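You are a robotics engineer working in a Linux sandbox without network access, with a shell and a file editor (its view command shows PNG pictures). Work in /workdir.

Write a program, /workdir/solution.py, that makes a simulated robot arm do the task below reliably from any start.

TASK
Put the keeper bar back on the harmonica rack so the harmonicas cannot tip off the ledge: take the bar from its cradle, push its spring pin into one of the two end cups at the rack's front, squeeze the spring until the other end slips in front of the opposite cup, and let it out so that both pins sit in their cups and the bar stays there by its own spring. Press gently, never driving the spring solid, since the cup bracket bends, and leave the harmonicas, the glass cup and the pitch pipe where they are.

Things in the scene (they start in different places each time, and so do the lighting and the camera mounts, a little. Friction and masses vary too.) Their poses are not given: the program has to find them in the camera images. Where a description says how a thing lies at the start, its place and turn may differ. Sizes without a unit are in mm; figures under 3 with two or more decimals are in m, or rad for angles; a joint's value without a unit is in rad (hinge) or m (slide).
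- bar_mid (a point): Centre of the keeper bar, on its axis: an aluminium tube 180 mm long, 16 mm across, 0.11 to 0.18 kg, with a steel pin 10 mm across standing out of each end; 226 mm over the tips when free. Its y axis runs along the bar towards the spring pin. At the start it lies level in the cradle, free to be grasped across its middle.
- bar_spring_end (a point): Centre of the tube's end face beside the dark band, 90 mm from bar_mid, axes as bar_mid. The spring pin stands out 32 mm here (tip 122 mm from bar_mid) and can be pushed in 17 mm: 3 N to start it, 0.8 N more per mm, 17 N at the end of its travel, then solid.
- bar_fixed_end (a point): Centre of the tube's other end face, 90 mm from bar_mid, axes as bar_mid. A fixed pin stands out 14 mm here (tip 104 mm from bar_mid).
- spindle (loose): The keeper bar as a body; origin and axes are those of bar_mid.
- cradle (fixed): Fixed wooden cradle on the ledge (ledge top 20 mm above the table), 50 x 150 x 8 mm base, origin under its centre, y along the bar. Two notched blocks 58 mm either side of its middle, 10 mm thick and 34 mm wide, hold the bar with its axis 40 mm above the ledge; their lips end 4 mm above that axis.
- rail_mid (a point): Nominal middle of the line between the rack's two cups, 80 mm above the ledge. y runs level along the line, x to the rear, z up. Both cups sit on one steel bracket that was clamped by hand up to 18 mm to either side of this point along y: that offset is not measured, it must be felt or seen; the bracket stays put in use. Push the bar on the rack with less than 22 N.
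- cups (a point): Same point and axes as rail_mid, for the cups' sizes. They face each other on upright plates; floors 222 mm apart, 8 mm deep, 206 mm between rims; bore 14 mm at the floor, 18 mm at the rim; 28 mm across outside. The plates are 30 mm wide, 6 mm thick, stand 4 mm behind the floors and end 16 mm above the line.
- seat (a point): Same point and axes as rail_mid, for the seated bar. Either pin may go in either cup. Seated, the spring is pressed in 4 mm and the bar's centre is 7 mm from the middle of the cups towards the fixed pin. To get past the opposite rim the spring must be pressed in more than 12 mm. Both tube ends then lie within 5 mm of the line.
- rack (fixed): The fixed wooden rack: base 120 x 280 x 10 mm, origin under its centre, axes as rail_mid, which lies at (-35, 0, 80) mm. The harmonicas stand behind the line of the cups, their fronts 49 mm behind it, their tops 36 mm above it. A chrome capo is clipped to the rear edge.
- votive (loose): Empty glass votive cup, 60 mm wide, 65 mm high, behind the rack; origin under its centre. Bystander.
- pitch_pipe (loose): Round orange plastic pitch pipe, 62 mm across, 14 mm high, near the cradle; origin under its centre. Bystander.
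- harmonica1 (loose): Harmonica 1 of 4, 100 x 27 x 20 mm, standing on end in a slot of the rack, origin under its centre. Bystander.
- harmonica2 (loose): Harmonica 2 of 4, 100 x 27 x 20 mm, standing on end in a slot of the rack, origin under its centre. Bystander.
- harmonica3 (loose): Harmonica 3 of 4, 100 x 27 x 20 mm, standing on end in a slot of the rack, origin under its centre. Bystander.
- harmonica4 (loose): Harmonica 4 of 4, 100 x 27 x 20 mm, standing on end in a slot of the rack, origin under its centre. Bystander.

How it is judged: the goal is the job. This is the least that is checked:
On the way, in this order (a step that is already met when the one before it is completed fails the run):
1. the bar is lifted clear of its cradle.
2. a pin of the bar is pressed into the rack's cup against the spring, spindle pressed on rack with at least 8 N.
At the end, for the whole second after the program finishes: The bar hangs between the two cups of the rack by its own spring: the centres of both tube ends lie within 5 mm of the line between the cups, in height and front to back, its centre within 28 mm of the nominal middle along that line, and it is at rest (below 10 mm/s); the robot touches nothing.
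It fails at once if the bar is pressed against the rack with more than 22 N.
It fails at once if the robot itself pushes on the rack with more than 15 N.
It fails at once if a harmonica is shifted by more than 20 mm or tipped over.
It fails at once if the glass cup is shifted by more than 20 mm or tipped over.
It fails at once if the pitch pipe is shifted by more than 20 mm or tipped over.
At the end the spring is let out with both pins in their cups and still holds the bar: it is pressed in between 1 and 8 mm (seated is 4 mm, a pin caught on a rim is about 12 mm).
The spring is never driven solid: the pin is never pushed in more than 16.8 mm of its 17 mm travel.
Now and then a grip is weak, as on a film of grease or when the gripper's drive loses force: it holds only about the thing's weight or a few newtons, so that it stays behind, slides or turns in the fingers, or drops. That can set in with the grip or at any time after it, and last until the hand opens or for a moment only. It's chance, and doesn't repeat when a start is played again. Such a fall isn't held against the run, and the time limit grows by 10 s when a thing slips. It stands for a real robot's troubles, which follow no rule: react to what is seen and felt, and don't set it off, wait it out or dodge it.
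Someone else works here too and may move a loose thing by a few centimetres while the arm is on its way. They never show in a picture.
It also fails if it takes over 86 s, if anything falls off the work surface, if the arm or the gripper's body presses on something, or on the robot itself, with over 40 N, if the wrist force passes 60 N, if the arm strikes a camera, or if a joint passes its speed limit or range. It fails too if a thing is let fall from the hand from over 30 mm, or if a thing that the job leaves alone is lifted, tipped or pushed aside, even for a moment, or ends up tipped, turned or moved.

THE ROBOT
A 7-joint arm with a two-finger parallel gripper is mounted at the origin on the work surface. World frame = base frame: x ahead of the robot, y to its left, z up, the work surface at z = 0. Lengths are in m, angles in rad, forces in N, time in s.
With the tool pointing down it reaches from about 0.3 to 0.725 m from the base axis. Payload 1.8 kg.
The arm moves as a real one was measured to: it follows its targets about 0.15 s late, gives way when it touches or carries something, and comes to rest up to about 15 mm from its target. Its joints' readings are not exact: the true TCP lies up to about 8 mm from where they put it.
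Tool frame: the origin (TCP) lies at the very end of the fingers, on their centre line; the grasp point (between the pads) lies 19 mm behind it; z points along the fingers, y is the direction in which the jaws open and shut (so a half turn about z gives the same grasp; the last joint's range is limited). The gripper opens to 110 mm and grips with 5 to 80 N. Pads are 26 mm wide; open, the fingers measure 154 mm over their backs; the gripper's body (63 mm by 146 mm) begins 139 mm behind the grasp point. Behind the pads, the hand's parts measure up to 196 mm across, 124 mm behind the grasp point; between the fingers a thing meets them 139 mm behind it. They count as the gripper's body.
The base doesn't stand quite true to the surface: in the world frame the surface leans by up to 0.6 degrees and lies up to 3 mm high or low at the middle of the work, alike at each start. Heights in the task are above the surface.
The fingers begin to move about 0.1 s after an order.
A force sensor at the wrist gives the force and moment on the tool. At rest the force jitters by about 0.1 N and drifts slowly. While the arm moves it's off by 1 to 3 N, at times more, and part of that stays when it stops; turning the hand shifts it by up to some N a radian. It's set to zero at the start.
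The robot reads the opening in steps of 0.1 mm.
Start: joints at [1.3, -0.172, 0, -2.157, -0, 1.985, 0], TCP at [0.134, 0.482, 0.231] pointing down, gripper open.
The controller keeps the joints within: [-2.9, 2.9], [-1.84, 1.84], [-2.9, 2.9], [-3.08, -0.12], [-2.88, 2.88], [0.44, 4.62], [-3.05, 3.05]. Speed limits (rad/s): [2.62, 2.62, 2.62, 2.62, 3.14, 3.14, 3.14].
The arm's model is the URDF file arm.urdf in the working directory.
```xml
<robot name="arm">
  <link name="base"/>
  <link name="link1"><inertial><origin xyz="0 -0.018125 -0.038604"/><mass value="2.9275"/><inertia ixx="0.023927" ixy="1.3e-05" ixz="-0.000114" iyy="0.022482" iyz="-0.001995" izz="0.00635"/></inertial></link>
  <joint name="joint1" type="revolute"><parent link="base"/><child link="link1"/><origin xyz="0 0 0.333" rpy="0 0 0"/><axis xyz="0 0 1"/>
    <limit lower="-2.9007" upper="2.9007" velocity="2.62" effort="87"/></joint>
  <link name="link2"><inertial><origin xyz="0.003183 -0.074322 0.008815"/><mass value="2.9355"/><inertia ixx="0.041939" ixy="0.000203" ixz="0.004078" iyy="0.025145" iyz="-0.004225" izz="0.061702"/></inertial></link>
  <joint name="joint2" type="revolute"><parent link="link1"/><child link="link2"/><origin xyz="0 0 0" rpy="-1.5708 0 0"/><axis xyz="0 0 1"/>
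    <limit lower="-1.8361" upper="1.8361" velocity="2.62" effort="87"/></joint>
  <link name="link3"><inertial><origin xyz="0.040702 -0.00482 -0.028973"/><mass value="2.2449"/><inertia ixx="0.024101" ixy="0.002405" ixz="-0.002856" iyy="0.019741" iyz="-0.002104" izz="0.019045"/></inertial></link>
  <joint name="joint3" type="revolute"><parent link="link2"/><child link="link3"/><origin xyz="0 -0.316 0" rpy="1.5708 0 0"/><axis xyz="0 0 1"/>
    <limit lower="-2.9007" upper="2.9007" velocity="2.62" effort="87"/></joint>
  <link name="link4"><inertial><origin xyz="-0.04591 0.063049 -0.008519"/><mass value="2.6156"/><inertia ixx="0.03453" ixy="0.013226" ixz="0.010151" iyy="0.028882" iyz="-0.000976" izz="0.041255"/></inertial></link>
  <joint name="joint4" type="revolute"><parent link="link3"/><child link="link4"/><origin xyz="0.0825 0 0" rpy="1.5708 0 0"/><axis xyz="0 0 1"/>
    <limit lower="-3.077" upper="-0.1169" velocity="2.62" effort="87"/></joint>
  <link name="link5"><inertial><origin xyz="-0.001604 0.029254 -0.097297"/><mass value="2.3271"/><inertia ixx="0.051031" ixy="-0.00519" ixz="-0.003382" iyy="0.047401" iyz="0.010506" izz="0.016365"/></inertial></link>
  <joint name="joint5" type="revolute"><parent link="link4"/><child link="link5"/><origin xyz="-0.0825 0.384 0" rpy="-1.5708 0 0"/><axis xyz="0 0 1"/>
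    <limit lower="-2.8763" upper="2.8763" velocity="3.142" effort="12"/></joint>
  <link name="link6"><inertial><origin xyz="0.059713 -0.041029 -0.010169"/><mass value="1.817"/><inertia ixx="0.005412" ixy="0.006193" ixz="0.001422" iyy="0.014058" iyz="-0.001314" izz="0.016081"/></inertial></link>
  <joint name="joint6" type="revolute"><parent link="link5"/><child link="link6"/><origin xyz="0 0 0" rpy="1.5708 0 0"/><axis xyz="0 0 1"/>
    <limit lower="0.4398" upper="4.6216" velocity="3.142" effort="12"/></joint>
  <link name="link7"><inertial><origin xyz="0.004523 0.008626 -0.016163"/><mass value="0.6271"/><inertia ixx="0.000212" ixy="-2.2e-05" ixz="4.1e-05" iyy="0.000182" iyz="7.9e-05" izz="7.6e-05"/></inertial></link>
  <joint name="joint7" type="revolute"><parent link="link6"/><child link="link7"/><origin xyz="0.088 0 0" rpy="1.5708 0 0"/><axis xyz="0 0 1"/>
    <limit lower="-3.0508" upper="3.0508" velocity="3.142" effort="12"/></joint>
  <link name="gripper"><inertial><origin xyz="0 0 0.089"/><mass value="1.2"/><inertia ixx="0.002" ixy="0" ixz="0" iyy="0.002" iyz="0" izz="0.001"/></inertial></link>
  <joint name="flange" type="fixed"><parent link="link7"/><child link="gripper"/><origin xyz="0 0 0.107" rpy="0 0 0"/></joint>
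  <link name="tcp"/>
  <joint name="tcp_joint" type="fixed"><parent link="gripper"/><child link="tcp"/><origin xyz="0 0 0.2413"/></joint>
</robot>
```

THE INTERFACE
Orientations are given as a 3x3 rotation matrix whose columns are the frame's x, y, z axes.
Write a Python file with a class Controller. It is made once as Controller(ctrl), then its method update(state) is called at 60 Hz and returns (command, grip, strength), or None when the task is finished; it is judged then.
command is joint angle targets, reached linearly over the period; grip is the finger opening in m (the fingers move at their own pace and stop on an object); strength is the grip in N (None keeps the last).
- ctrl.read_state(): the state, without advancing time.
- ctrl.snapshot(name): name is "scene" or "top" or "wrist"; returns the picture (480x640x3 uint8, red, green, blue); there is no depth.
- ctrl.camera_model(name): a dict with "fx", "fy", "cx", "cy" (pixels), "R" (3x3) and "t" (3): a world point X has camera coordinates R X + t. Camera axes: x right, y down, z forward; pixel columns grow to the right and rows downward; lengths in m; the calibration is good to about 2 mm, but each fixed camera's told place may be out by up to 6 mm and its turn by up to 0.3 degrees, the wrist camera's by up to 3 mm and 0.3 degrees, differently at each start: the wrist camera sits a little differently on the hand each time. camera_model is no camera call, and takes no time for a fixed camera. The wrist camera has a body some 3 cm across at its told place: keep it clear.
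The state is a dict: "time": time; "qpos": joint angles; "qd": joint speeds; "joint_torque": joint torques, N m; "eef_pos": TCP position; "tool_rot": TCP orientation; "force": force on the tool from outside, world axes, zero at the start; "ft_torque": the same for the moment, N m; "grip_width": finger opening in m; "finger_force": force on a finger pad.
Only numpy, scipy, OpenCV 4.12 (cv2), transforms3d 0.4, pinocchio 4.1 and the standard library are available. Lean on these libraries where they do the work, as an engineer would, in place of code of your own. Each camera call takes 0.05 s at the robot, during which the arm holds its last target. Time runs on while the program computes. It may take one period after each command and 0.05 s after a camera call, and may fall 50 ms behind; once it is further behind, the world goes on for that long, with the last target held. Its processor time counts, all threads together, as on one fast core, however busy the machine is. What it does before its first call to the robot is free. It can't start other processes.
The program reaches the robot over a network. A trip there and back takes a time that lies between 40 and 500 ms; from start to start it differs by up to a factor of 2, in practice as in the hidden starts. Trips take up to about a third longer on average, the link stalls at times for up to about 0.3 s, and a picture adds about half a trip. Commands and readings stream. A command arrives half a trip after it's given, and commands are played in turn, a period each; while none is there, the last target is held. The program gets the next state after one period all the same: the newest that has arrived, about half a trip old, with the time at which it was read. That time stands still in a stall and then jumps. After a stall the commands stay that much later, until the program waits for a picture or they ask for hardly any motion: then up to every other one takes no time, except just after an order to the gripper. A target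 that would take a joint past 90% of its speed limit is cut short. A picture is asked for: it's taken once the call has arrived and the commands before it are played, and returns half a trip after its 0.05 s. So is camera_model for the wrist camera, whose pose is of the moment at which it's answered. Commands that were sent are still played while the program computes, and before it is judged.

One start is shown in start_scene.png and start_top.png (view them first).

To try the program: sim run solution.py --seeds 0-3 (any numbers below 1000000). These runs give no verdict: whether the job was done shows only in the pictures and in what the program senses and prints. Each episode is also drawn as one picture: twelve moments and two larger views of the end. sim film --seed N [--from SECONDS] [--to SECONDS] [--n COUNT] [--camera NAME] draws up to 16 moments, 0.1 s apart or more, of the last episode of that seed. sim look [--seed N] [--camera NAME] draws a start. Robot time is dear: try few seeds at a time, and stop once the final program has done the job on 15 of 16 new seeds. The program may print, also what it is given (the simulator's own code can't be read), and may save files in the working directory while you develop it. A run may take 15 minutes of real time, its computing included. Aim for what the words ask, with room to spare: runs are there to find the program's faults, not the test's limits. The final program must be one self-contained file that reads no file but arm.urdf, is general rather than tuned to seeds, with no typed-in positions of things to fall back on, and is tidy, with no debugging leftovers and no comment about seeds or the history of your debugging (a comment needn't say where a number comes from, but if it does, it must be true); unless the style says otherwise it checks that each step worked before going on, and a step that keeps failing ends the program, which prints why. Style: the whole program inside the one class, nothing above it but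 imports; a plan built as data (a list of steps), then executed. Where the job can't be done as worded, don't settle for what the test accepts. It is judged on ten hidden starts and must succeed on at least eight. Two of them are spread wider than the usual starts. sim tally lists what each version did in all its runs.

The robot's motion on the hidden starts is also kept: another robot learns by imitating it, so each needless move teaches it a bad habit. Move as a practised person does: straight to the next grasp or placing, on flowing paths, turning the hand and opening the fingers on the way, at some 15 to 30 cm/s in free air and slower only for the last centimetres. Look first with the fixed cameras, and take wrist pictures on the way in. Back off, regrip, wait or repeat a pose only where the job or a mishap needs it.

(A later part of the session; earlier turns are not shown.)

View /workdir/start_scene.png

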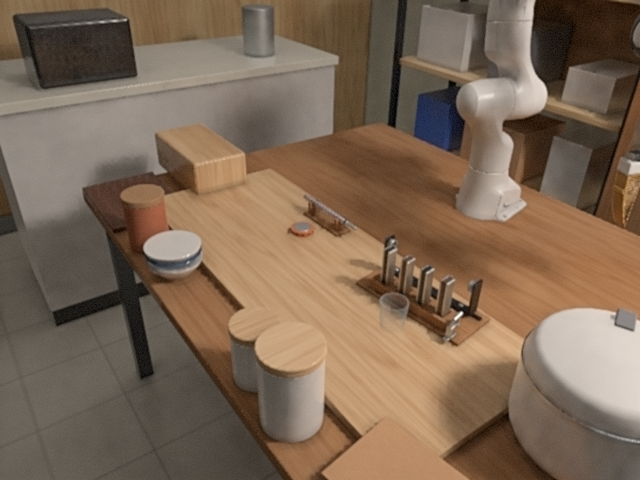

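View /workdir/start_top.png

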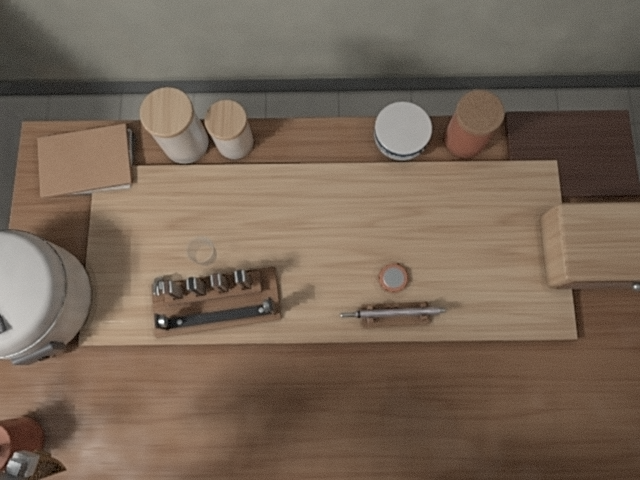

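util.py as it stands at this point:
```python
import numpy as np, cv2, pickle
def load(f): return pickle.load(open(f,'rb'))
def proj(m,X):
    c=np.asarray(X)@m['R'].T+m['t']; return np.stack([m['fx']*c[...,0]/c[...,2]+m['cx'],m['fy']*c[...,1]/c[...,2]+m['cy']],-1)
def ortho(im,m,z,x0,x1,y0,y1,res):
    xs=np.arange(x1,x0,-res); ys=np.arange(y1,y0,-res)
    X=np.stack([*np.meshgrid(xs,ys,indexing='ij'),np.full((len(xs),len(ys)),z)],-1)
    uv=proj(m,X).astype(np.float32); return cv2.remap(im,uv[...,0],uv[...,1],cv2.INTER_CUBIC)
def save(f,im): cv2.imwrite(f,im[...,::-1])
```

View /workdir/pics/film_5_0.png

```bash
cd /workdir; python -c "
from util import *
np.set_printoptions(precision=1,suppress=True,linewidth=200)
d=load('data/p1.pk')
for l in d['log'][::8]: print('%.2f'%l['time'],l['tag'],l['cp']*1e3,(l['eef_pos']-l['cp'])*1e3,(l['qpos']-l['cmd'])*1e3,l['force'],'%.1f %.1f'%(l['grip_width']*1e3,l['finger_force']))
" | cut -c1-170
```

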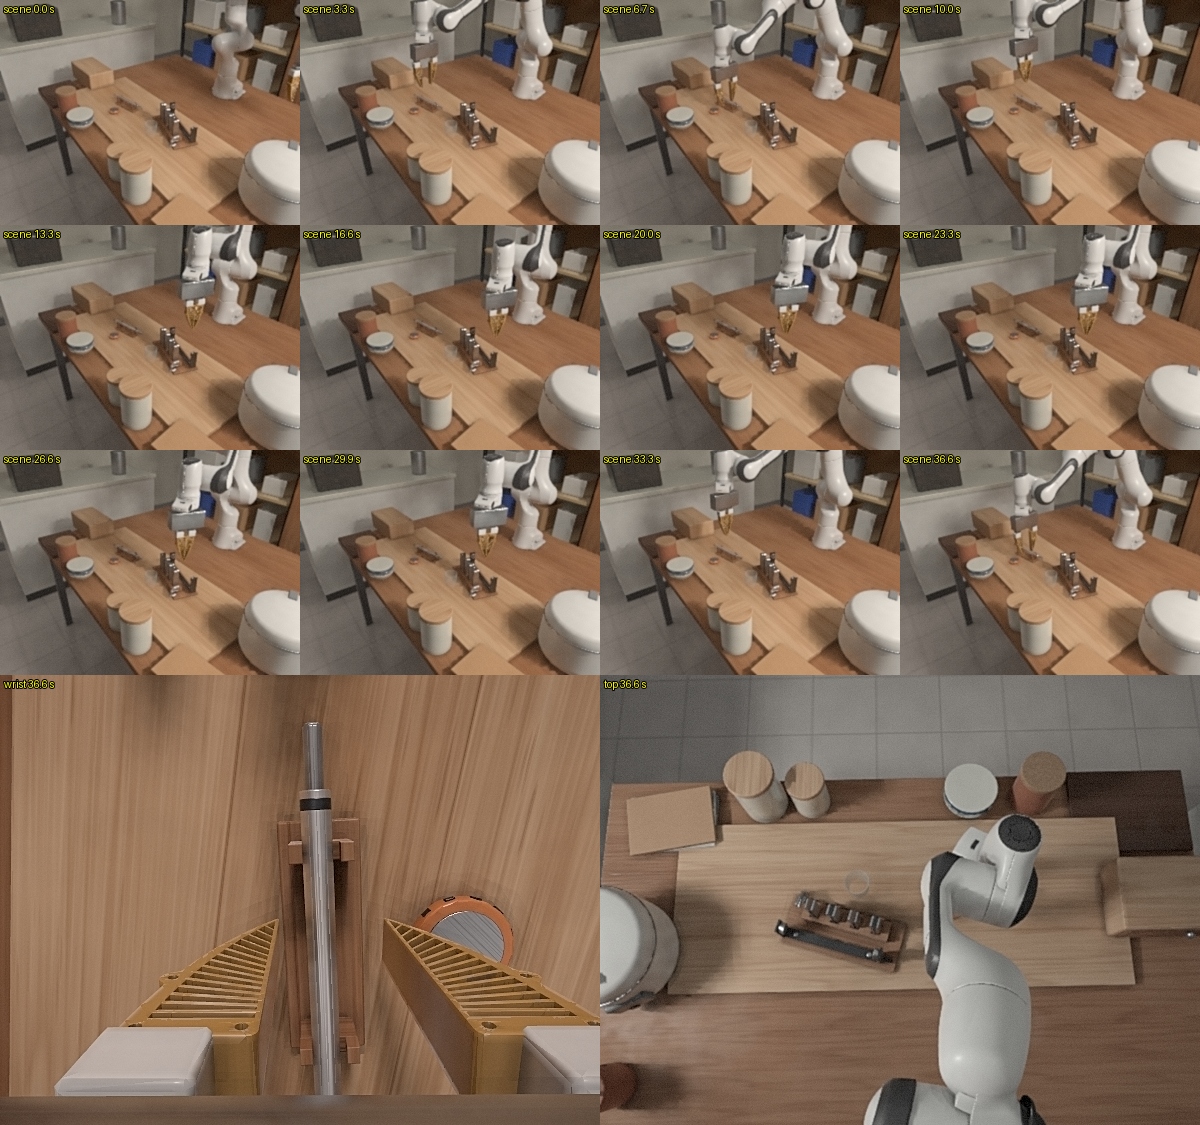

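```text
0.00  [133.8 481.9 229.8] [0. 0. 0.] [ 0.  0.  0.  0.  0. -0.  0.] [0. 0. 0.] 110.5 0.0
0.78  [134.7 480.5 229.7] [-0.9  1.3  0.1] [ 2.5  3.  -0.   3.6  0.  -0.6  3.4] [-0.1 -0.1 -0.1] 110.5 0.0
0.91  [139.6 473.7 229. ] [-5.8  8.2  0.7] [15.7 18.8 -0.  21.9  0.  -3.5 21.1] [ 0.  -0.1 -0. ] 99.0 0.0
1.04  [150.6 458.  227.3] [-16.9  23.7   1.9] [46.8 53.8 -0.  61.8  0.1 -9.3 62.6] [-0.1  0.1  0.2] 63.7 0.0
1.18  [169.1 431.9 224.6] [-32.9  47.3   2.8] [ 96.2 107.9  -0.1 119.6   0.3 -16.8 132.8] [-1.1  0.5  0.3] 60.2 0.0
1.31  [195.3 394.8 220.8] [-47.6  73.1   2.6] [155.3 167.1  -2.  176.2   0.5 -23.7 211.8] [-2.3  1.8 -0.5] 60.0 0.0
1.44  [228.8 347.4 215.9] [-60.2  96.4   4.1] [225.8 204.7  -7.5 209.8   0.7 -28.8 297.6] [-0.9  0.6 -0.4] 60.0 0.0
1.57  [268.4 291.4 210. ] [-72.  115.4   7.4] [306.7 203.  -14.3 207.4   0.9 -34.4 391. ] [-1.4  1.8 -0.2] 60.0 0.0
1.70  [312.5 229.  203.5] [-84.9 132.2  10.7] [393.9 156.4 -21.8 169.1   1.1 -47.  489.7] [-0.8  1.5 -0.1] 60.0 0.0
1.84  [359.3 162.8 196.7] [-91.8 135.5  12.7] [439.   50.8 -31.1  84.   -0.2 -71.5 538.2] [-0.2  1.1 -0.4] 60.0 0.0
1.98  [406.6  95.8 189.7] [-99.  136.4  14.6] [445.1 -79.2 -38.1 -20.3  -2.3 -96.5 547.3] [-0.7 -0.5 -0. ] 60.0 0.0
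2.11  [452.3  31.1 183. ] [-101.   133.9   16.2] [ 401.8 -203.   -40.1 -133.8   -2.7  -90.7  504.5] [-0.3  0.6  0.2] 60.0 0.0
2.23  [494.4 -28.4 176.8] [-103.   129.3   16.8] [ 342.1 -301.3  -40.2 -246.7   -2.9  -53.5  443.3] [-0.9  0.3  0.4] 60.0 0.0
2.38  [531.1 -80.3 171.4] [-95.6 111.7  16.7] [ 257.  -337.   -40.1 -318.2   -3.1   -0.4  344.4] [-2.3 -0.9 -0. ] 60.0 0.0
2.51  [ 561.1 -122.7  167. ] [-83.9  94.8  16.4] [ 194.  -320.9  -39.  -336.8   -3.3   39.3  266.2] [-2.  -1.3 -0.7] 60.0 0.0
2.63  [ 583.4 -154.3  163.7] [-70.2  77.4  12.7] [ 146.7 -277.   -36.4 -320.5   -3.4   63.5  204.9] [-0.9 -0.8  0. ] 60.0 0.0
2.77  [ 598.1 -175.1  161.5] [-47.7  51.3   5.7] [  98.  -199.8  -32.4 -258.9   -3.5   81.9  138.4] [ 0.4 -0.3 -1.7] 60.0 0.0
2.91  [ 605.9 -186.   160.4] [-27.   28.6  -0. ] [  63.  -130.3  -28.3 -189.9   -3.5   90.8   89.3] [-0.  -1.5 -0.7] 60.0 0.0
3.04  [ 608.4 -189.6  160. ] [-12.4  10.8  -3.3] [  37.1  -70.2  -24.2 -116.2   -3.5   75.3   51.6] [-0.9 -1.   0.2] 60.0 0.0
3.17  [ 608.6 -189.9  160. ] [-3.6  0.7 -4.2] [ 22.5 -31.2 -20.9 -62.   -3.5  55.3  29.3] [-1.3 -0.8 -0.6] 60.0 0.0
3.31  [ 608.6 -189.9  160. ] [ 0.6 -2.6 -4.1] [ 16.7 -11.5 -18.3 -32.4  -3.5  40.4  19.6] [-1.  -0.6 -0.3] 60.0 0.0
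3.44  [ 608.6 -189.9  160. ] [ 1.1 -1.7 -3.8] [ 16.5  -8.5 -16.4 -26.3  -3.5  34.4  18.6] [-1.8  0.1  0.1] 60.0 0.0
3.58  [ 608.6 -189.9  160. ] [ 1.  -1.1 -3.6] [ 16.5  -8.5 -15.6 -25.6  -3.5  32.7  18.5] [-1.7  0.1 -0.1] 60.0 0.0
3.70  [ 608.6 -189.9  160. ] [ 0.8 -1.2 -3.6] [ 16.3  -8.5 -15.6 -25.6  -3.5  32.4  18.2] [-1.7  0.1 -0.1] 60.0 0.0
4.16  [ 608.6 -189.9  158.2] [ 0.8 -1.2 -1.8] [ 16.2 -10.  -15.6 -23.1  -3.5  28.4  18.1] [-1.8 -0.1 -0.1] 60.0 0.0
4.29  [ 608.6 -189.9  147.7] [ 0.8 -1.2  8.7] [ 16.2 -19.3 -15.6  -8.7  -3.5   4.7  18.1] [-1.8  0.1 -0.2] 60.0 0.0
4.42  [ 608.6 -189.9  130.6] [ 0.6 -1.2 25.3] [ 16.2 -35.1 -15.6  12.6  -3.5 -33.3  18.1] [-1.9  0.1  0.5] 60.0 0.0
4.56  [ 608.6 -189.9  115.8] [-1.3 -0.6 33.3] [ 16.2 -40.6 -15.6  28.7  -3.5 -65.5  18.1] [-1.   0.6  0.9] 60.0 0.0
4.69  [ 608.6 -189.9  110.2] [-6.5  0.8 22. ] [ 16.1 -24.  -15.6  28.4  -3.5 -72.3  18. ] [-2.2 -0.8  0.6] 60.0 0.0
4.83  [ 608.6 -189.9  110. ] [-7.3  0.9  3.4] [ 15.9   1.3 -15.6  17.6  -3.5 -44.7  17.8] [-1.5 -0.  -1.5] 60.0 0.0
4.96  [ 608.6 -189.9  110. ] [-6.2  0.5 -5.4] [ 15.9  15.3 -15.6  14.9  -3.5 -28.5  17.8] [-1.4 -0.  -1.1] 60.0 0.0
5.09  [ 608.6 -189.9  110. ] [-5.2  0.2 -5. ] [ 15.9  15.2 -15.6  14.9  -3.5 -25.5  17.8] [-1.6  0.  -0. ] 60.0 0.0
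5.22  [ 608.6 -189.9  110. ] [-4.9  0.2 -5. ] [ 15.9  15.1 -15.6  14.9  -3.5 -24.9  17.8] [-1.7  0.   0. ] 60.0 0.0
5.69  [ 608.7 -189.9  108.5] [-5.1  0.2 -3.5] [ 15.8  13.  -15.6  15.8  -3.5 -27.9  17.8] [-1.7 -0.1  0.1] 60.0 0.0
5.82  [ 609.5 -189.9   99.2] [-5.8  0.2  5.9] [ 15.5  -0.2 -15.6  21.5  -3.5 -46.8  17.4] [-1.5  0.   0.1] 60.0 0.0
5.96  [ 610.8 -189.9   82.3] [-7.2  0.2 22.7] [ 14.9 -25.4 -15.6  29.8  -3.5 -80.3  16.9] [-1.5  0.   0.1] 60.0 0.0
6.08  [ 612.3 -190.    64.5] [-9.2  0.4 37.3] [  14.3  -51.5  -15.6   30.3   -3.5 -106.8   16.3] [-1.5  0.4  1.3] 60.0 0.0
6.22  [ 613.3 -190.    52.9] [-10.7   1.   32.6] [ 13.9 -51.7 -15.   17.5  -3.5 -95.3  15.9] [-2.3 -0.8  1.1] 60.0 0.0
6.36  [ 613.5 -190.    50. ] [-10.1   1.1  13.8] [ 13.8 -23.7 -14.4   8.5  -3.5 -60.3  15.8] [-1.8 -0.2 -0.6] 60.0 0.0
6.48  [ 613.5 -190.    50. ] [-8.3  0.7 -1.3] [ 13.8   3.2 -14.1   7.9  -3.5 -32.8  15.8] [-1.9 -0.3 -1.3] 60.0 0.0
6.62  [ 613.5 -190.    50. ] [-7.1  0.3 -5.8] [ 13.8  11.6 -14.1   7.9  -3.5 -22.4  15.8] [-2.1  0.1  0.2] 60.0 0.0
6.75  [ 613.5 -190.    50. ] [-6.1  0.  -5.3] [ 13.8  11.3 -14.1   8.4  -3.5 -20.5  15.8] [-1.5  0.1  0.3] 60.0 0.0
6.89  [ 613.5 -190.    50. ] [-6.1  0.  -5.3] [ 13.8  11.3 -14.1   8.4  -3.5 -20.4  15.8] [-1.6  0.   0.2] 60.0 0.0
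7.33  [ 613.5 -190.    50. ] [-6.1  0.  -5.3] [ 13.8  11.3 -14.1   8.4  -3.5 -20.4  15.8] [-1.7  0.2 -0.1] 60.0 0.0
7.47  [ 613.5 -190.    50. ] [-6.1  0.  -5.3] [ 13.8  11.3 -14.1   8.4  -3.5 -20.4  15.8] [-1.6  0.1 -0.1] 48.4 0.0
7.61  [ 613.5 -190.    50. ] [-8.1 -0.6 -5.2] [ 12.6  10.  -14.1   7.5  -5.3 -25.1  13.6] [-6.4  1.4 -0.7] 12.5 49.6
7.73  [ 613.5 -190.    50. ] [-8.2 -0.6 -5.2] [ 12.4   9.9 -13.9   7.3  -5.3 -25.1  11.2] [-5.3  0.3  0.1] 12.5 49.6
7.88  [ 613.5 -190.    50. ] [-8.2 -0.6 -5.2] [ 12.4   9.9 -13.9   7.3  -5.3 -25.1  11.1] [-3.8 -0.3 -0.7] 13.2 11.8
8.00  [ 613.5 -190.    50. ] [-8.2 -0.6 -5.2] [ 12.4   9.9 -13.9   7.3  -5.3 -25.1  11.1] [-3.7 -0.3 -0.6] 13.3 11.6
8.14  [ 613.5 -190.    50. ] [-8.2 -0.6 -5.2] [ 12.4   9.9 -13.9   7.3  -5.3 -25.1  11.1] [-3.7 -0.4 -0.4] 13.3 11.6
8.61  [ 613.5 -190.    50.6] [-8.1 -0.6 -5.9] [ 12.4  11.  -13.9   7.1  -5.3 -23.8  11.1] [-3.8 -0.4 -0.5] 13.3 11.6
8.73  [ 613.1 -190.    59.3] [ -7.8  -0.6 -14.5] [ 12.6  24.4 -13.9   3.7  -5.3  -6.9  11.2] [-3.7 -0.4 -0.5] 13.3 11.6
8.88  [ 612.3 -190.    80.5] [ -7.   -0.6 -35.8] [ 12.9  55.8 -13.9  -7.3  -5.3  35.5  11.6] [-3.7 -0.5 -0.9] 13.3 11.6
9.01  [ 611.2 -189.9  110.9] [ -4.7  -1.1 -63.3] [ 13.3  91.8 -13.9 -29.3  -5.3  97.6  12.1] [-7.1 -0.9 -2.1] 13.3 11.6
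9.13  [ 610.  -189.9  142.4] [ -2.8  -2.6 -81.7] [ 11.8 106.9 -13.9 -57.9  -5.3 147.7  12.6] [-6.9 -1.1  2.2] 11.3 10.9
9.28  [ 609.1 -189.9  166.5] [  8.1  -4.9 -67. ] [ 11.7  82.6 -12.5 -60.5  -5.3 156.   12.9] [-0.6 -0.3  0.2] 0.7 0.0
9.41  [ 608.6 -189.9  178.3] [  9.2  -4.  -40. ] [ 11.9  43.4 -11.  -47.8  -5.3 112.8  13.1] [-1.8 -0.   2.3] 0.4 0.0
9.54  [ 608.6 -189.9  180. ] [  5.5  -2.9 -14.4] [ 11.9   9.  -11.  -29.9  -5.3  59.8  13.2] [-1.6 -0.   0.6] 0.4 0.0
9.68  [ 608.6 -189.9  180. ] [ 3.3 -2.2 -2.8] [ 11.9  -5.  -11.  -18.8  -5.3  32.3  13.2] [-1.6 -0.3  1.8] 0.4 0.0
9.81  [ 608.6 -189.9  180. ] [ 2.1 -1.8 -2.6] [ 11.9  -5.2 -11.  -17.6  -5.3  27.1  13.2] [-1.7 -0.2 -0.2] 0.4 0.0
10.26  [ 608.2 -188.9  180. ] [ 2.1 -2.6 -2.7] [ 10.6  -3.3 -11.  -15.   -5.3  25.3  10.7] [-1.6 -0.   0. ] 0.4 0.0
10.39  [ 605.8 -181.7  180. ] [ 4.5 -9.8 -2.7] [  0.9  10.6 -11.    4.9  -5.3  19.3  -8.3] [-1.5 -0.1 -0.2] 0.4 0.0
10.53  [ 599.7 -164.   180. ] [ 10.5 -27.4  -2.7] [-23.6  43.7 -10.8  51.6  -5.3   5.3 -55.7] [-1.6 -0.5  0.1] 0.4 0.0
10.65  [ 589.6 -134.5  180. ] [ 20.6 -53.5  -3.1] [ -66.1   95.2   -6.   122.6   -5.3  -17.  -136.5] [-1.5 -1.4  0.7] 0.4 0.0
10.79  [575.8 -94.3 180. ] [ 33.4 -78.8  -5.5] [-113.8  152.4    1.4  193.9   -5.3  -39.2 -226. ] [-2.3 -3.1  0.2] 0.4 0.0
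10.93  [559.3 -46.2 180. ] [ 42.4 -96.1  -7.3] [-154.4  187.2    6.6  233.4   -5.3  -58.  -297.7] [-0.3 -2.8 -0.7] 0.4 0.0
11.06  [541.5   5.8 180. ] [  45.8 -104.2   -5.8] [-186.1  189.    11.4  234.2   -5.2  -71.7 -350.1] [-0.  -0.5  0.1] 0.4 0.0
11.18  [523.9  57.3 180. ] [  44.2 -107.7   -3.6] [-210.6  167.5   15.3  207.9   -5.1  -79.9 -386.8] [-1.9  0.1 -0.9] 0.4 0.0
11.32  [508.  103.7 180. ] [ 37.1 -97.2  -2.2] [-205.9  122.3   18.7  151.5   -5.   -73.9 -372.9] [-2.3 -0.7  0.4] 0.4 0.0
11.46  [495.  141.5 180. ] [ 29.6 -82.6  -2.2] [-185.    80.    21.    97.9   -4.9  -59.9 -334. ] [-0.4 -0.1 -1. ] 0.4 0.0
11.59  [485.9 168.  180. ] [ 20.5 -62.5  -2.3] [-146.6   46.7   21.9   56.5   -4.9  -47.3 -267.2] [-1.5  1.3  0. ] 0.4 0.0
11.72  [480.8 182.9 180. ] [ 11.3 -39.9  -2.1] [ -99.5   27.1   21.9   32.9   -4.9  -38.4 -185.6] [-0.6  0.3  1. ] 0.4 0.0
11.85  [479.1 188.  180. ] [  3.9 -20.   -2.2] [ -58.1   20.5   21.9   24.4   -4.9  -33.6 -111.1] [-1.1  0.6  0.5] 0.4 0.0
11.99  [479.  188.4 180. ] [-1.3 -4.7 -2.4] [-26.5  20.1  21.9  23.1  -4.9 -31.1 -49.9] [-0.4  1.  -0.2] 0.4 0.0
12.12  [479.  188.4 180. ] [-2.6 -0.8 -2.3] [-16.7  20.1  20.2  23.1  -4.9 -30.5 -26.8] [-0.1  0.5 -0. ] 0.4 0.0
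12.26  [479.  188.4 180. ] [-2.  -2.4 -2.3] [-16.2  20.1  16.2  23.1  -4.9 -30.3 -24. ] [ 0.1  0.3 -0.1] 0.4 0.0
12.39  [479.  188.4 180. ] [-1.6 -3.4 -2.3] [-16.2  20.1  14.   23.1  -4.9 -30.3 -23.9] [ 0.1 -0.  -0. ] 0.4 0.0
12.85  [479.8 188.1 180. ] [-2.6 -2.7 -2.3] [-14.3  18.1  14.   20.9  -4.9 -30.1 -22. ] [-0.   0.1 -0. ] 0.4 0.0
12.98  [488.6 185.2 180. ] [-11.3   0.1  -2.3] [ -3.1  -2.9  14.   -3.5  -4.9 -26.7 -10.7] [-0.   0.2  0.1] 0.4 0.0
13.12  [503.8 180.3 180. ] [-26.2   5.   -2.2] [ 15.7 -39.7  13.6 -47.   -4.9 -18.9   8. ] [-0.3  0.5 -0. ] 0.4 0.0
13.25  [515.  176.7 180. ] [-33.4   6.6  -1.6] [ 28.8 -66.6   7.  -79.6  -4.9  -5.3  21.2] [-0.5  0.5 -0.3] 0.4 0.0
13.38  [517. 176. 180.] [-25.5   2.2  -0. ] [ 22.8 -59.9  -0.6 -69.9  -4.9   1.3  23.5] [-0.3 -0.1 -0.3] 0.4 0.0
13.52  [517. 176. 180.] [-11.9  -2.3   0.4] [  8.5 -32.   -2.9 -36.9  -4.9   1.3  18.8] [0.4 0.2 0.4] 0.4 0.0
13.64  [517. 176. 180.] [-5.2 -2.7 -2.1] [  3.6  -9.9  -3.  -16.5  -4.9   1.3  16.6] [ 0.6 -0.3 -0.4] 0.4 0.0
13.78  [517. 176. 180.] [-4.  -2.3 -3.8] [  3.6  -2.5  -2.9 -11.5  -4.9   1.3  16.6] [ 0.4  0.2 -0.3] 0.4 0.0
14.24  [517.  176.  179.8] [-3.4 -2.1 -2.9] [ 3.6 -2.7 -2.9 -9.8 -4.9  0.7 16.6] [0.2 0.  0.1] 0.4 0.0
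14.38  [517.  176.  172.3] [-3.4 -2.1  4.5] [  3.6  -9.9  -2.9   1.4  -4.9 -17.6  16.6] [0.1 0.1 0.1] 0.4 0.0
14.50  [517.  176.  155.2] [-3.4 -2.1 21.7] [  3.6 -28.1  -2.9  25.4  -4.9 -59.7  16.6] [0.1 0.1 0.1] 0.4 0.0
14.64  [517.  176.  139.7] [-4.3 -2.4 34.4] [  3.6 -41.5  -2.9  44.5  -4.9 -97.3  16.6] [ 0.1 -0.2  1.3] 0.4 0.0
14.78  [517. 176. 135.] [-5.6 -2.8 24.4] [  3.6 -28.7  -2.9  35.4  -4.9 -83.5  16.6] [ 0.4 -0.2  1.8] 0.4 0.0
14.91  [517. 176. 135.] [-6.1 -2.9  3.8] [  3.6  -1.3  -2.9  14.8  -4.9 -41.4  16.6] [-0.6 -0.6 -1.8] 0.4 0.0
15.04  [517. 176. 135.] [-4.9 -2.5 -5.7] [  3.6  15.4  -2.9  10.2  -4.9 -21.7  16.6] [ 0.1  0.  -1.4] 0.4 0.0
15.18  [517. 176. 135.] [-3.8 -2.1 -5. ] [  3.6  14.6  -2.9  10.2  -4.9 -18.8  16.6] [0.1 0.1 0.2] 0.4 0.0
15.31  [517. 176. 135.] [-3.6 -2.1 -4.4] [  3.6  13.6  -2.9  10.2  -4.9 -18.7  16.6] [ 0. -0.  0.] 0.4 0.0
15.78  [512.1 177.6 135. ] [ 1.3 -3.7 -4.4] [ -2.1  25.2  -2.9  25.   -4.9 -21.9  10.8] [ 0.1 -0.1 -0.2] 0.4 0.0
15.90  [495.7 182.9 135. ] [17.7 -9.  -4.4] [-21.8  63.5  -2.9  73.1  -4.9 -31.6  -8.8] [ 0.2 -0.1 -0.1] 0.4 0.0
16.03  [477.6 188.8 135. ] [ 35.2 -13.9  -4.4] [-43.9 104.6  -1.7 123.2  -4.9 -40.7 -31.8] [ 1.5 -0.8  0.3] 0.4 0.0
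16.18  [469.7 191.4 135. ] [ 31.6 -10.8  -5.6] [-39.7 105.2   0.7 120.4  -4.9 -44.2 -42.2] [ 1.1 -0.4  0. ] 0.4 0.0
16.31  [469.4 191.5 135. ] [11.5 -3.4 -5.9] [-15.6  67.8   3.4  74.3  -4.9 -44.2 -30.4] [-0.5 -0.  -0.4] 0.4 0.0
16.40  [469.4 191.5 135. ] [ 1.1 -0.5 -4.3] [ -3.3  40.9   3.9  45.5  -4.9 -41.8 -21.2] [-1.8  0.4  0.1] 0.4 0.0
16.57  [469.4 191.5 135. ] [-3.6 -1.5 -1.2] [ -0.6  15.6   3.   21.7  -4.9 -34.4 -19. ] [-0.3 -0.2  0.1] 0.4 0.0
16.71  [469.4 191.5 135. ] [-3.1 -1.5 -1.5] [ -0.6  14.8   2.5  19.6  -4.9 -30.6 -19. ] [ 0.1  0.2 -0.2] 0.4 0.0
17.16  [469.4 191.5 132.6] [-3.1 -1.5  0.7] [ -0.6  11.5   2.5  21.7  -4.9 -35.4 -19. ] [ 0.   0.1 -0.1] 0.4 0.0
17.30  [469.4 191.5 119.4] [-3.1 -1.5 13.9] [ -0.6  -7.4   2.5  36.7  -4.9 -69.3 -19. ] [ 0.  -0.  -0.1] 0.4 0.0
17.43  [469.4 191.5 101.4] [-3.3 -1.5 31. ] [  -0.6  -35.4    2.5   52.2   -4.9 -112.1  -19. ] [0.2 0.2 0.2] 0.4 0.0
17.57  [469.4 191.5  91. ] [-4.9 -2.2 32.8] [  -0.6  -47.8    2.5   42.7   -4.9 -112.6  -19. ] [-0.1  1.2  0.3] 0.4 0.0
17.70  [469.4 191.5  90. ] [-6.8 -2.9 15.3] [ -0.6 -26.8   2.5  18.   -4.9 -67.6 -19. ] [-1.1 -0.1 -0.2] 0.4 0.0
17.83  [469.4 191.5  90. ] [-6.8 -2.8 -1.1] [ -0.6   2.6   2.5   6.3  -4.9 -29.5 -19. ] [-0.1  0.2 -1.4] 0.4 0.0
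17.97  [469.4 191.5  90. ] [-5.4 -2.2 -5.4] [ -0.6  13.    2.5   6.3  -4.9 -17.6 -19. ] [-0.1  0.1 -0.3] 0.4 0.0
18.10  [469.4 191.5  90. ] [-4.6 -1.8 -4.8] [ -0.6  12.2   2.5   6.4  -4.9 -15.7 -19. ] [ 0.1 -0.   0.1] 0.4 0.0
18.55  [469.7 191.4  90.4] [-4.7 -1.7 -5.2] [ -0.3  12.2   2.5   5.4  -4.9 -14.5 -18.7] [0.2 0.1 0.1] 0.4 0.0
18.68  [472.8 190.3  95. ] [-7.9 -0.7 -9.8] [  3.9  13.2   2.5  -7.4  -4.9  -0.8 -14.5] [0.2 0.  0. ] 0.4 0.0
18.82  [480.6 187.8 106.5] [-15.5   1.8 -21.1] [ 14.1  14.3   2.4 -39.4  -4.9  32.7  -4.3] [-0.2  0.4 -0.2] 0.4 0.0
18.95  [491.7 184.2 122.8] [-22.8   5.8 -34.6] [ 27.7  12.6   0.7 -81.7  -4.9  80.2   9.8] [-0.5  0.6 -1.2] 0.4 0.0
19.07  [503.3 180.5 139.8] [-22.9   9.8 -42.5] [  35.5    6.1   -0.8 -116.1   -4.9  128.5   23.9] [-1.1  0.1 -1.5] 0.4 0.0
19.22  [512.1 177.6 152.8] [-16.6  10.1 -38.1] [  32.1   -3.2   -1.9 -116.9   -4.9  136.    34.4] [-0.7  0.2  0.4] 0.4 0.0
19.35  [516.4 176.2 159.1] [ -8.5   7.4 -25.1] [ 22.4  -8.8  -2.4 -87.3  -4.9 105.   34.2] [ 0.4 -0.5 -0.7] 0.4 0.0
19.48  [517. 176. 160.] [ -0.3   3.9 -10.5] [ 11.5  -9.3  -2.5 -47.3  -4.9  65.2  26. ] [ 0.3 -0.3  0.6] 0.4 0.0
19.62  [517. 176. 160.] [ 3.2  1.9 -2.5] [  6.1  -9.3  -2.5 -24.9  -4.9  40.9  20.8] [0.7 0.  0.7] 0.4 0.0
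19.75  [517. 176. 160.] [ 2.8  1.5 -1.6] [  5.6  -9.2  -2.5 -21.4  -4.9  34.5  20. ] [ 0.  -0.2  0.1] 0.4 0.0
19.88  [517. 176. 160.] [ 2.3  1.4 -2.3] [  5.6  -8.1  -2.5 -21.4  -4.9  33.6  20. ] [-0.   0.2 -0.1] 0.4 0.0
20.02 ramp [517.2 176.5 160. ] [ 2.   0.9 -2.6] [  4.9  -8.4  -2.5 -22.5  -4.9  33.8  19.2] [ 0.3 -0.  -0. ] 0.4 0.0
20.15 ramp [517.6 177.7 160. ] [ 1.6 -0.4 -2.6] [  3.  -10.7  -2.5 -25.4  -4.9  34.4  17.2] [0.3 0.  0.1] 0.4 0.0
20.28 ramp [518. 179. 160.] [ 1.2 -1.7 -2.6] [  1.  -13.   -2.5 -28.3  -4.9  35.   15.3] [ 0.1 -0.   0.1] 0.4 0.0
20.42 ramp [518.4 180.3 160. ] [ 0.8 -2.9 -2.6] [ -0.9 -15.2  -2.5 -31.1  -4.9  35.5  13.4] [0.2 0.1 0.1] 0.4 0.0
20.55 ramp [518.8 181.5 160. ] [ 0.8 -3.9 -2.6] [ -2.8 -16.5  -2.1 -32.6  -4.9  36.1  11.4] [ 0.2 -0.1 -0. ] 0.4 0.0
20.68 ramp [519.2 182.8 160. ] [ 1.  -4.1 -2.6] [ -4.6 -16.7  -0.8 -33.   -4.9  36.7   9.5] [ 0.4 -0.1 -0.1] 0.4 0.0
20.82 ramp [519.6 184.1 160. ] [ 1.1 -4.  -2.6] [ -5.2 -16.5  -0.1 -33.1  -4.9  37.3   7.6] [ 0.1 -0.  -0. ] 0.4 0.0
20.95 ramp [520.  185.4 160. ] [ 1.3 -3.9 -2.7] [ -5.3 -16.4  -0.1 -33.2  -4.9  37.9   5.7] [-0.  -0.1  0.1] 0.4 0.0
21.08 ramp [520.5 186.6 160. ] [ 1.4 -3.9 -2.7] [ -5.4 -16.4  -0.1 -33.3  -4.9  38.6   3.8] [ 0.2 -0.2  0. ] 0.4 0.0
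21.22 ramp [520.9 187.9 160. ] [ 1.5 -4.  -2.7] [ -5.5 -16.5  -0.1 -33.6  -4.9  39.1   1.9] [ 0.5 -0.2  0.3] 0.4 0.0
21.34 ramp [521.3 189.2 160. ] [ 1.5 -4.1 -2.7] [ -5.7 -16.7  -0.1 -33.9  -4.9  39.3  -0.1] [ 0.1 -0.1  0.1] 0.4 0.0
21.48 ramp [521.6 190.3 160. ] [ 1.6 -3.9 -2.7] [ -5.4 -16.3  -0.1 -33.4  -4.9  39.2  -1.7] [0. 0. 0.] 0.4 0.0
21.61 ramp [521.6 190.3 160. ] [ 2.  -2.7 -2.7] [ -3.7 -14.1  -0.1 -30.7  -4.9  38.6  -1.7] [ 0.1  0.2 -0.2] 0.4 0.0
21.75 ramp [521.6 190.3 160. ] [ 2.4 -1.6 -2.7] [ -2.  -11.7  -0.1 -27.7  -4.9  38.   -1.7] [ 0.1  0.5 -0.1] 0.4 0.0
21.88 ramp [521.6 190.1 160. ] [ 2.7 -1.1 -2.8] [ -1.3 -10.2  -0.1 -26.   -4.9  37.4  -1.5] [0.2 0.  0.2] 0.4 0.0
22.02 ramp [521.2 188.8 160. ] [ 3.1  0.1 -2.9] [  0.6  -7.7  -0.1 -22.8  -4.9  36.5   0.4] [ 0.2  0.1 -0. ] 0.4 0.0
22.15 ramp [520.8 187.6 160. ] [ 3.4  1.4 -2.9] [  2.5  -5.3  -0.1 -19.8  -4.9  35.7   2.3] [ 0.1  0.1 -0. ] 0.4 0.0
22.27 ramp [520.3 186.3 160. ] [ 3.6  2.6 -2.9] [  4.4  -3.   -0.1 -16.9  -4.9  34.4   4.2] [0.1 0.1 0. ] 0.4 0.0
22.42 ramp [519.9 185.  160. ] [ 3.7  3.7 -3. ] [  6.3  -0.7  -0.1 -13.9  -4.9  32.8   6.1] [0.1 0.1 0.1] 0.4 0.0
22.55 ramp [519.5 183.8 160. ] [ 3.9  4.8 -3.1] [  8.    1.7  -0.1 -11.   -4.9  31.3   8.1] [ 0.1  0.2 -0.2] 0.4 0.0
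22.68 ramp [519.1 182.5 160. ] [ 4.3  5.2 -3.2] [ 8.5  4.  -0.1 -8.1 -4.9 29.8 10. ] [ 0.1  0.  -0. ] 0.4 0.0
22.82 ramp [518.7 181.2 160. ] [ 4.8  5.2 -3.3] [ 8.2  6.3 -0.2 -5.1 -4.9 28.3 11.9] [ 0.4  0.4 -0.2] 0.4 0.0
22.95 ramp [518.3 180.  160. ] [ 5.3  5.4 -3.4] [ 8.3  8.6 -0.2 -2.2 -4.9 26.9 13.8] [0.  0.3 0.1] 0.4 0.0
23.08 ramp [517.9 178.7 160. ] [ 5.7  5.7 -3.4] [ 8.6 11.  -0.2  0.7 -4.9 25.4 15.8] [-0.   0.1  0.1] 0.4 0.0
23.22 ramp [517.5 177.4 160. ] [ 6.1  5.9 -3.5] [ 8.8 13.3 -0.2  3.5 -4.9 23.9 17.7] [ 0.1  0.2 -0. ] 0.4 0.0
23.35 ramp [517.1 176.2 160. ] [ 6.6  6.1 -3.6] [ 8.8 15.6 -0.2  6.4 -4.9 22.5 19.7] [0.3 0.2 0. ] 0.4 0.0
23.48 ramp [517. 176. 160.] [ 6.7  5.1 -3.7] [ 7.2 15.8 -0.2  6.8 -4.9 21.5 19.9] [0.3 0.2 0.1] 0.4 0.0
23.62 ramp [517. 176. 160.] [ 6.7  4.1 -3.8] [ 5.4 15.9 -0.2  6.8 -4.9 20.6 19.9] [ 0.2 -0.  -0.1] 0.4 0.0
23.75 ramp [517. 176. 160.] [ 6.8  3.7 -3.8] [ 4.7 15.9 -0.2  6.8 -4.9 20.3 19.9] [-0.  0. -0.] 0.4 0.0
23.88 ramp [518.1 175.6 160. ] [ 5.7  4.  -3.8] [ 6.  13.2 -0.2  3.4 -4.9 21.  21.2] [ 0.1  0.1 -0. ] 0.4 0.0
24.02 ramp [519.4 175.2 160. ] [ 4.4  4.4 -3.8] [ 7.4 10.1 -0.2 -0.4 -4.9 21.8 22.7] [ 0.   0.1 -0.1] 0.4 0.0
24.06 ramp [520.6 174.8 160. ] [ 3.1  4.8 -3.8] [ 8.8  7.  -0.2 -4.3 -4.9 22.5 24.1] [ 0.1  0.  -0.1] 0.4 0.0
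24.06 ramp [521.9 174.4 160. ] [ 1.9  5.2 -3.8] [10.3  3.9 -0.2 -8.1 -4.9 23.3 25.5] [ 0.1  0.  -0.1] 0.4 0.0
24.42 ramp [523.2 174.  160. ] [ 1.   4.4 -3.8] [  9.2   0.8  -0.2 -12.   -4.9  24.1  25.1] [0.2 0.  0.1] 0.4 0.0
24.54 ramp [524.4 173.6 160. ] [-0.2  4.7 -3.8] [ 10.6  -2.2  -0.2 -15.9  -4.9  24.9  26.4] [0.2 0.  0.1] 0.4 0.0
24.68 ramp [525.7 173.2 160. ] [-1.3  4.5 -3.8] [ 10.8  -5.3  -0.2 -19.8  -4.9  25.7  26.6] [0.  0.3 0.2] 0.4 0.0
24.82 ramp [527.  172.8 160. ] [-2.2  4.  -3.8] [ 10.4  -8.4  -0.2 -23.7  -4.9  26.6  26.3] [-0.1  0.1 -0. ] 0.4 0.0
24.95 ramp [528.3 172.3 160. ] [-3.2  3.6 -3.8] [ 10.3 -11.5  -0.2 -27.7  -4.9  27.4  26.2] [ 0.2  0.1 -0.1] 0.4 0.0
25.08 ramp [529.5 171.9 160. ] [-4.2  3.3 -3.8] [ 10.4 -14.6  -0.2 -31.6  -4.9  28.2  26.3] [ 0.1  0.2 -0.2] 0.4 0.0
25.22 ramp [530.8 171.5 160. ] [-4.9  3.1 -3.4] [ 10.4 -17.7  -0.2 -34.7  -4.9  29.1  26.3] [ 0.3 -0.1  0.2] 0.4 0.0
25.34 ramp [531.3 171.4 160. ] [-4.5  2.8 -2.8] [  9.6 -18.9  -0.2 -34.9  -4.9  29.4  25.5] [-0.1  0.1  0. ] 0.4 0.0
25.48 ramp [531.3 171.4 160. ] [-3.5  2.2 -2.3] [  8.1 -18.4  -0.2 -33.1  -4.9  29.4  24. ] [ 0.3  0.2 -0.1] 0.4 0.0
25.62 ramp [531.3 171.4 160. ] [-2.3  1.8 -2.2] [  6.6 -16.   -0.2 -30.   -4.9  29.4  22.6] [ 0.3 -0.1  0. ] 0.4 0.0
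25.74 ramp [530.5 171.6 160. ] [-0.2  1.2 -2.4] [  4.5 -10.8  -0.2 -24.1  -4.9  28.9  20.4] [0.2 0.1 0.3] 0.4 0.0
25.88 ramp [529.2 172.  160. ] [ 1.9  0.7 -2.7] [  2.5  -5.2  -0.2 -17.7  -4.9  28.   18.4] [0.2 0.1 0.1] 0.4 0.0
26.02 ramp [527.9 172.4 160. ] [ 3.3  0.3 -2.8] [  1.   -1.7  -0.2 -13.5  -4.9  27.2  17. ] [0.1 0.  0.2] 0.4 0.0
26.15 ramp [526.7 172.9 160. ] [ 4.5 -0.1 -2.8] [-0.4  1.4 -0.2 -9.6 -4.9 26.3 15.6] [ 0.1 -0.1  0.1] 0.4 0.0
26.28 ramp [525.4 173.3 160. ] [ 5.8 -0.5 -2.7] [-1.8  4.5 -0.2 -5.7 -4.9 25.5 14.1] [0.1 0.1 0.1] 0.4 0.0
26.42 ramp [524.1 173.7 160. ] [ 7.1 -0.9 -2.8] [-3.2  7.5 -0.2 -1.8 -4.9 24.7 12.7] [ 0.2 -0.   0.2] 0.4 0.0
26.55 ramp [522.9 174.1 160. ] [ 8.3 -1.2 -2.8] [-4.4 10.6 -0.2  2.1 -4.9 23.8 11.3] [ 0.2 -0.1 -0. ] 0.4 0.0
26.68 ramp [521.6 174.5 160. ] [ 9.  -1.1 -2.8] [-4.7 13.7 -0.1  6.  -4.9 22.2  9.8] [0.1 0.1 0. ] 0.4 0.0
26.81 ramp [520.3 174.9 160. ] [ 9.6 -0.7 -2.9] [-4.6 16.8 -0.   9.9 -4.9 20.2  8.4] [ 0.  -0.2 -0.1] 0.4 0.0
26.92 ramp [519.1 175.3 160. ] [10.4 -0.6 -3. ] [-4.9 19.9 -0.  13.7 -4.9 18.5  6.9] [ 0.2  0.  -0.1] 0.4 0.0
26.92 ramp [517.8 175.7 160. ] [11.6 -1.  -3. ] [-6.3 22.9 -0.  17.6 -4.9 17.7  5.5] [ 0.2  0.  -0.1] 0.4 0.0
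27.21 ramp [517. 176. 160.] [11.  -0.3 -3.9] [-4.6 24.9 -0.  18.2 -4.9 16.6  4.6] [-0.  0. -0.] 0.4 0.0
27.34 ramp [517. 176. 160.] [10.8 -0.2 -4. ] [-4.5 24.9 -0.  18.  -4.9 16.6  4.6] [0.4 0.1 0.1] 0.4 0.0
27.48 ramp [517. 176. 160.] [10.3  0.1 -4.4] [-3.6 24.9 -0.  17.2 -4.9 16.6  4.6] [0.1 0.2 0.1] 0.4 0.0
27.62 ramp [517.  176.  160.5] [ 9.2  0.8 -5.3] [-1.8 24.6 -0.  14.4 -4.9 17.8  4.6] [0.2 0.3 0.1] 0.4 0.0
27.75 ramp [517.  176.  161.8] [ 8.7  0.9 -6.6] [-1.3 24.6 -0.  11.2 -4.9 21.1  4.6] [ 0.1 -0.  -0. ] 0.4 0.0
27.88 ramp [517.  176.  163.2] [ 8.7  0.9 -7.5] [-1.3 25.1 -0.   9.1 -4.9 24.3  4.6] [ 0.1  0.  -0.2] 0.4 0.0
28.02 ramp [517.  176.  164.5] [ 8.8  0.9 -7.8] [-1.3 24.6 -0.   7.3 -4.9 26.8  4.6] [ 0.2  0.1 -0.1] 0.4 0.0
28.15 ramp [517.  176.  165.8] [ 8.5  0.9 -7.8] [-1.3 23.2 -0.   5.4 -4.9 27.9  4.6] [ 0.4  0.1 -0.4] 0.4 0.0
28.28 ramp [517.  176.  167.2] [ 8.2  0.8 -7.7] [-1.3 21.7 -0.   3.5 -4.9 28.9  4.6] [-0.1  0.   0. ] 0.4 0.0
28.42 ramp [517.  176.  168.5] [ 8.   0.7 -7.8] [-1.3 20.5 -0.   1.6 -4.9 30.1  4.6] [-0.1  0.1  0.2] 0.4 0.0
28.42 ramp [517.  176.  169.8] [ 8.   0.7 -9.2] [-1.3 21.9 -0.  -0.3 -4.9 33.4  4.6] [-0.1  0.1  0.2] 0.4 0.0
28.68 ramp [517.  176.  171.2] [ 7.5  0.5 -8.4] [-1.3 18.8 -0.  -2.3 -4.9 33.1  4.6] [ 0.3  0.1 -0. ] 0.4 0.0
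28.82 ramp [517.  176.  172.5] [ 7.5  0.5 -9.5] [-1.3 19.6 -0.  -4.2 -4.9 35.9  4.6] [ 0.3  0.  -0.2] 0.4 0.0
28.95 ramp [517.  176.  173.8] [  7.4   0.5 -10.7] [-1.3 20.6 -0.  -6.2 -4.9 38.9  4.6] [ 0.4  0.2 -0.1] 0.4 0.0
29.08 ramp [517. 176. 175.] [  7.2   0.4 -11. ] [-1.3 20.  -0.  -7.9 -4.9 40.4  4.6] [0.2 0.2 0. ] 0.4 0.0
29.22 ramp [517. 176. 175.] [ 7.   0.3 -9.5] [-1.3 16.9 -0.  -7.9 -4.9 38.   4.6] [ 0.3 -0.2 -0.2] 0.4 0.0
29.35 ramp [517. 176. 175.] [ 6.7  0.2 -8.1] [-1.3 13.9 -0.  -7.9 -4.9 35.7  4.6] [0.2 0.1 0.3] 0.4 0.0
29.48 ramp [517.  176.  174.8] [ 6.4  0.1 -6.7] [-1.3 11.3 -0.  -7.7 -4.9 33.4  4.6] [ 0.3  0.1 -0.1] 0.4 0.0
29.62 ramp [517.  176.  173.5] [ 6.2  0.1 -4.5] [-1.3  8.1 -0.  -5.7 -4.9 28.6  4.6] [-0.1  0.3 -0.2] 0.4 0.0
29.74 ramp [517.  176.  172.2] [ 6.2  0.  -3. ] [-1.3  6.4 -0.  -3.7 -4.9 24.9  4.6] [ 0.3  0.2 -0.2] 0.4 0.0
29.88 ramp [517.  176.  170.8] [ 6.1  0.  -1.6] [-1.3  5.  -0.  -1.8 -4.9 21.4  4.6] [ 0.2  0.2 -0.1] 0.4 0.0
30.01 ramp [517.  176.  169.5] [ 6.  -0.  -0.3] [-1.3  3.7 -0.   0.1 -4.9 18.   4.6] [ 0.2  0.1 -0.1] 0.4 0.0
30.15 ramp [517.  176.  168.2] [ 6. -0.  1.] [-1.3  2.3 -0.   2.1 -4.9 14.5  4.6] [ 0.1 -0.  -0.1] 0.4 0.0
30.15 ramp [517.  176.  166.8] [ 6.  -0.   2.3] [-1.3  1.  -0.   4.  -4.9 11.3  4.6] [ 0.1 -0.  -0.1] 0.4 0.0
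30.42 ramp [517.  176.  165.5] [ 4.7 -0.5  2.4] [-1.3 -0.4 -0.   3.1 -4.9  8.   4.6] [ 0.4 -0.  -0.2] 0.4 0.0
30.55 ramp [517.  176.  164.2] [ 4.3 -0.6  3.3] [-1.3 -1.8 -0.   4.1 -4.9  4.7  4.6] [ 0.3 -0.2  0. ] 0.4 0.0
30.68 ramp [517.  176.  162.8] [ 3.8 -0.8  3.8] [-1.3 -2.5 -0.   5.  -4.9  1.4  4.6] [ 0.1 -0.   0.3] 0.4 0.0
30.82 ramp [517.  176.  161.5] [ 3.  -1.   3.7] [-1.3 -2.3 -0.   5.7 -4.9 -1.9  4.6] [ 0.2 -0.1  0.2] 0.4 0.0
30.95 ramp [517.  176.  160.2] [ 2.4 -1.3  3.6] [-1.3 -1.8 -0.   6.8 -4.9 -5.1  4.6] [ 0.  -0.   0.5] 0.4 0.0
31.08 ramp [517. 176. 160.] [ 1.8 -1.5  2.6] [-1.3 -0.3 -0.   6.3 -4.9 -5.5  4.6] [ 0.2 -0.1  0.1] 0.4 0.0
31.22 ramp [517. 176. 160.] [ 1.1 -1.7  1.4] [-1.3  1.2 -0.   5.5 -4.9 -5.5  4.6] [0.4 0.  0.3] 0.4 0.0
31.35 ramp [517. 176. 160.] [ 0.5 -1.9  0.1] [-1.3  2.7 -0.   4.6 -4.9 -5.5  4.6] [ 0.2  0.  -0. ] 0.4 0.0
31.48  [517.2 175.1 160. ] [-0.1 -1.1 -0.6] [ 0.4  4.1 -0.   4.6 -4.9 -5.6  7.5] [0.1 0.1 0.1] 0.4 0.0
31.61  [519.  168.1 160. ] [-1.8  5.9 -0.7] [13.5  5.7 -0.   6.5 -4.9 -6.  29.9] [0.3 0.2 0. ] 0.4 0.0
31.75  [523.3 151.  160. ] [-6.1 23.  -0.7] [45.9  8.3 -0.   9.8 -4.9 -6.6 85.2] [0.1 0.2 0.1] 0.4 0.0
31.88  [530.4 122.5 160. ] [-12.3  48.4  -0.7] [ 94.2   9.1  -0.3  10.6  -4.9  -6.8 169.4] [-0.5  1.9 -0.1] 0.4 0.0
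32.02  [540.1  83.6 160. ] [-17.3  70.9  -1.1] [139.1   2.7  -3.    1.8  -4.9  -5.2 248.1] [-0.6  2.1  0.5] 0.4 0.0
32.15  [551.8  37.  160. ] [-21.   86.2  -1.3] [172.1 -15.8  -8.7 -21.9  -4.9  -0.5 308.2] [-0.4  1.6  0.7] 0.4 0.0
32.28  [564.4 -13.3 160. ] [-25.6  94.6  -1.3] [189.5 -48.9 -13.7 -64.2  -4.9   8.7 344. ] [ 0.4  0.9 -0.9] 0.4 0.0
32.42  [576.8 -63.  160. ] [-31.3  96.1  -1.3] [ 188.8  -90.6  -17.  -119.1   -4.9   22.6  350.6] [-1.4  0.2  0.8] 0.4 0.0
32.55  [ 588.1 -108.   160. ] [-32.2  90.2  -0.1] [ 171.1 -121.7  -19.  -161.    -4.9   40.4  327.4] [-1.3  0.4  0.5] 0.4 0.0
32.67  [ 597.2 -144.5  160. ] [-28.9  79.6   0.5] [ 146.2 -134.4  -19.9 -182.9   -4.9   59.1  288.9] [-1.  -0.5  0.6] 0.4 0.0
32.82  [ 603.6 -170.2  160. ] [-20.8  56.7  -0.6] [ 105.1 -119.   -20.  -171.9   -4.9   75.   216.4] [-0.7 -1.3  0.9] 0.4 0.0
32.95  [ 607.2 -184.6  160. ] [-13.3  34.6  -2.3] [  70.5  -90.4  -20.  -140.8   -4.9   78.   149.5] [-0.7 -1.1 -0.6] 0.4 0.0
33.08  [ 608.5 -189.5  160. ] [-7.8 16.3 -3.3] [ 43.9 -58.5 -20.  -98.8  -4.9  66.   91.5] [-0.8 -0.6 -0. ] 0.4 0.0
33.22  [ 608.6 -189.9  159.9] [-2.7  0.9 -3.4] [ 22.7 -27.7 -20.  -54.4  -4.9  49.1  42.2] [-0.4 -0.5 -0. ] 0.4 0.0
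33.35  [ 608.8 -189.9  155.1] [-0.5 -3.8  1.2] [ 15.5 -17.6 -18.7 -27.   -4.9  28.4  22.5] [-0.8 -0.8  0.1] 0.4 0.0
33.48  [ 609.5 -189.9  140.1] [-0.3 -2.2 16.1] [ 14.9 -29.9 -15.8  -4.9  -4.9  -8.3  19.2] [-1.3  0.5  0.2] 0.4 0.0
33.61  [ 610.6 -189.9  116.4] [-1.6 -0.9 37.9] [ 14.5 -54.7 -14.   17.7  -4.9 -58.9  18.7] [-1.2  0.4  1.2] 0.4 0.0
33.75  [ 611.8 -190.    90.1] [-6.3  0.1 52.5] [  13.8  -71.4  -14.    36.9   -4.9 -113.4   17.8] [-0.9 -0.4  0.8] 0.4 0.0
33.88  [ 612.8 -190.    68.1] [-10.3   1.   52.4] [  13.4  -72.6  -14.    39.3   -4.9 -135.3   17.4] [-0.9 -0.6  1.1] 0.4 0.0
34.02  [ 613.4 -190.    55.8] [-10.3   0.8  34. ] [  13.2  -48.5  -13.9   26.9   -4.9 -104.8   17.1] [-2.  -0.3  1.3] 0.4 0.0
34.15  [ 613.5 -190.    53. ] [-8.9  0.5 12.3] [ 13.1 -15.7 -13.7  17.2  -4.9 -63.1  17.1] [-4.1  0.6 14.1] 0.4 9.6
34.28  [ 613.5 -190.    53. ] [-7.6  0.2 11.3] [ 13.1 -13.4 -13.5  17.4  -4.9 -57.8  17.1] [-6.8  1.6 14. ] 0.4 6.5
34.42  [ 613.5 -190.    53. ] [-7.7  0.3 11.3] [ 13.1 -13.7 -13.4  16.9  -4.9 -57.8  17.1] [-6.   1.2 14.3] 0.4 7.2
34.55  [ 613.5 -190.    53. ] [-7.7  0.3 11.3] [ 13.1 -13.7 -13.4  16.9  -4.9 -57.8  17.1] [-5.8  1.2 14.4] 0.4 7.2
34.67  [ 613.5 -190.    53. ] [-7.7  0.3 11.3] [ 13.1 -13.7 -13.4  16.9  -4.9 -57.8  17.1] [-5.8  1.3 14.4] 0.4 7.2
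34.82  [ 613.5 -190.    53. ] [-6.7  0.3  8.2] [ 13.1  -9.6 -12.9  13.6  -4.9 -47.   17.1] [-1.4  0.5  1.3] 36.0 0.0
34.95  [ 613.5 -190.    53. ] [-7.5  0.5 -1.3] [ 13.1   4.4 -12.9   9.4  -4.9 -31.7  17.1] [-1.4 -0.2 -0.7] 58.5 0.0
35.08  [ 613.5 -190.    53. ] [-6.9  0.3 -4.1] [ 13.1   9.3 -12.9   9.4  -4.9 -25.9  17.1] [-1.5  0.1 -0.4] 59.9 0.0
```

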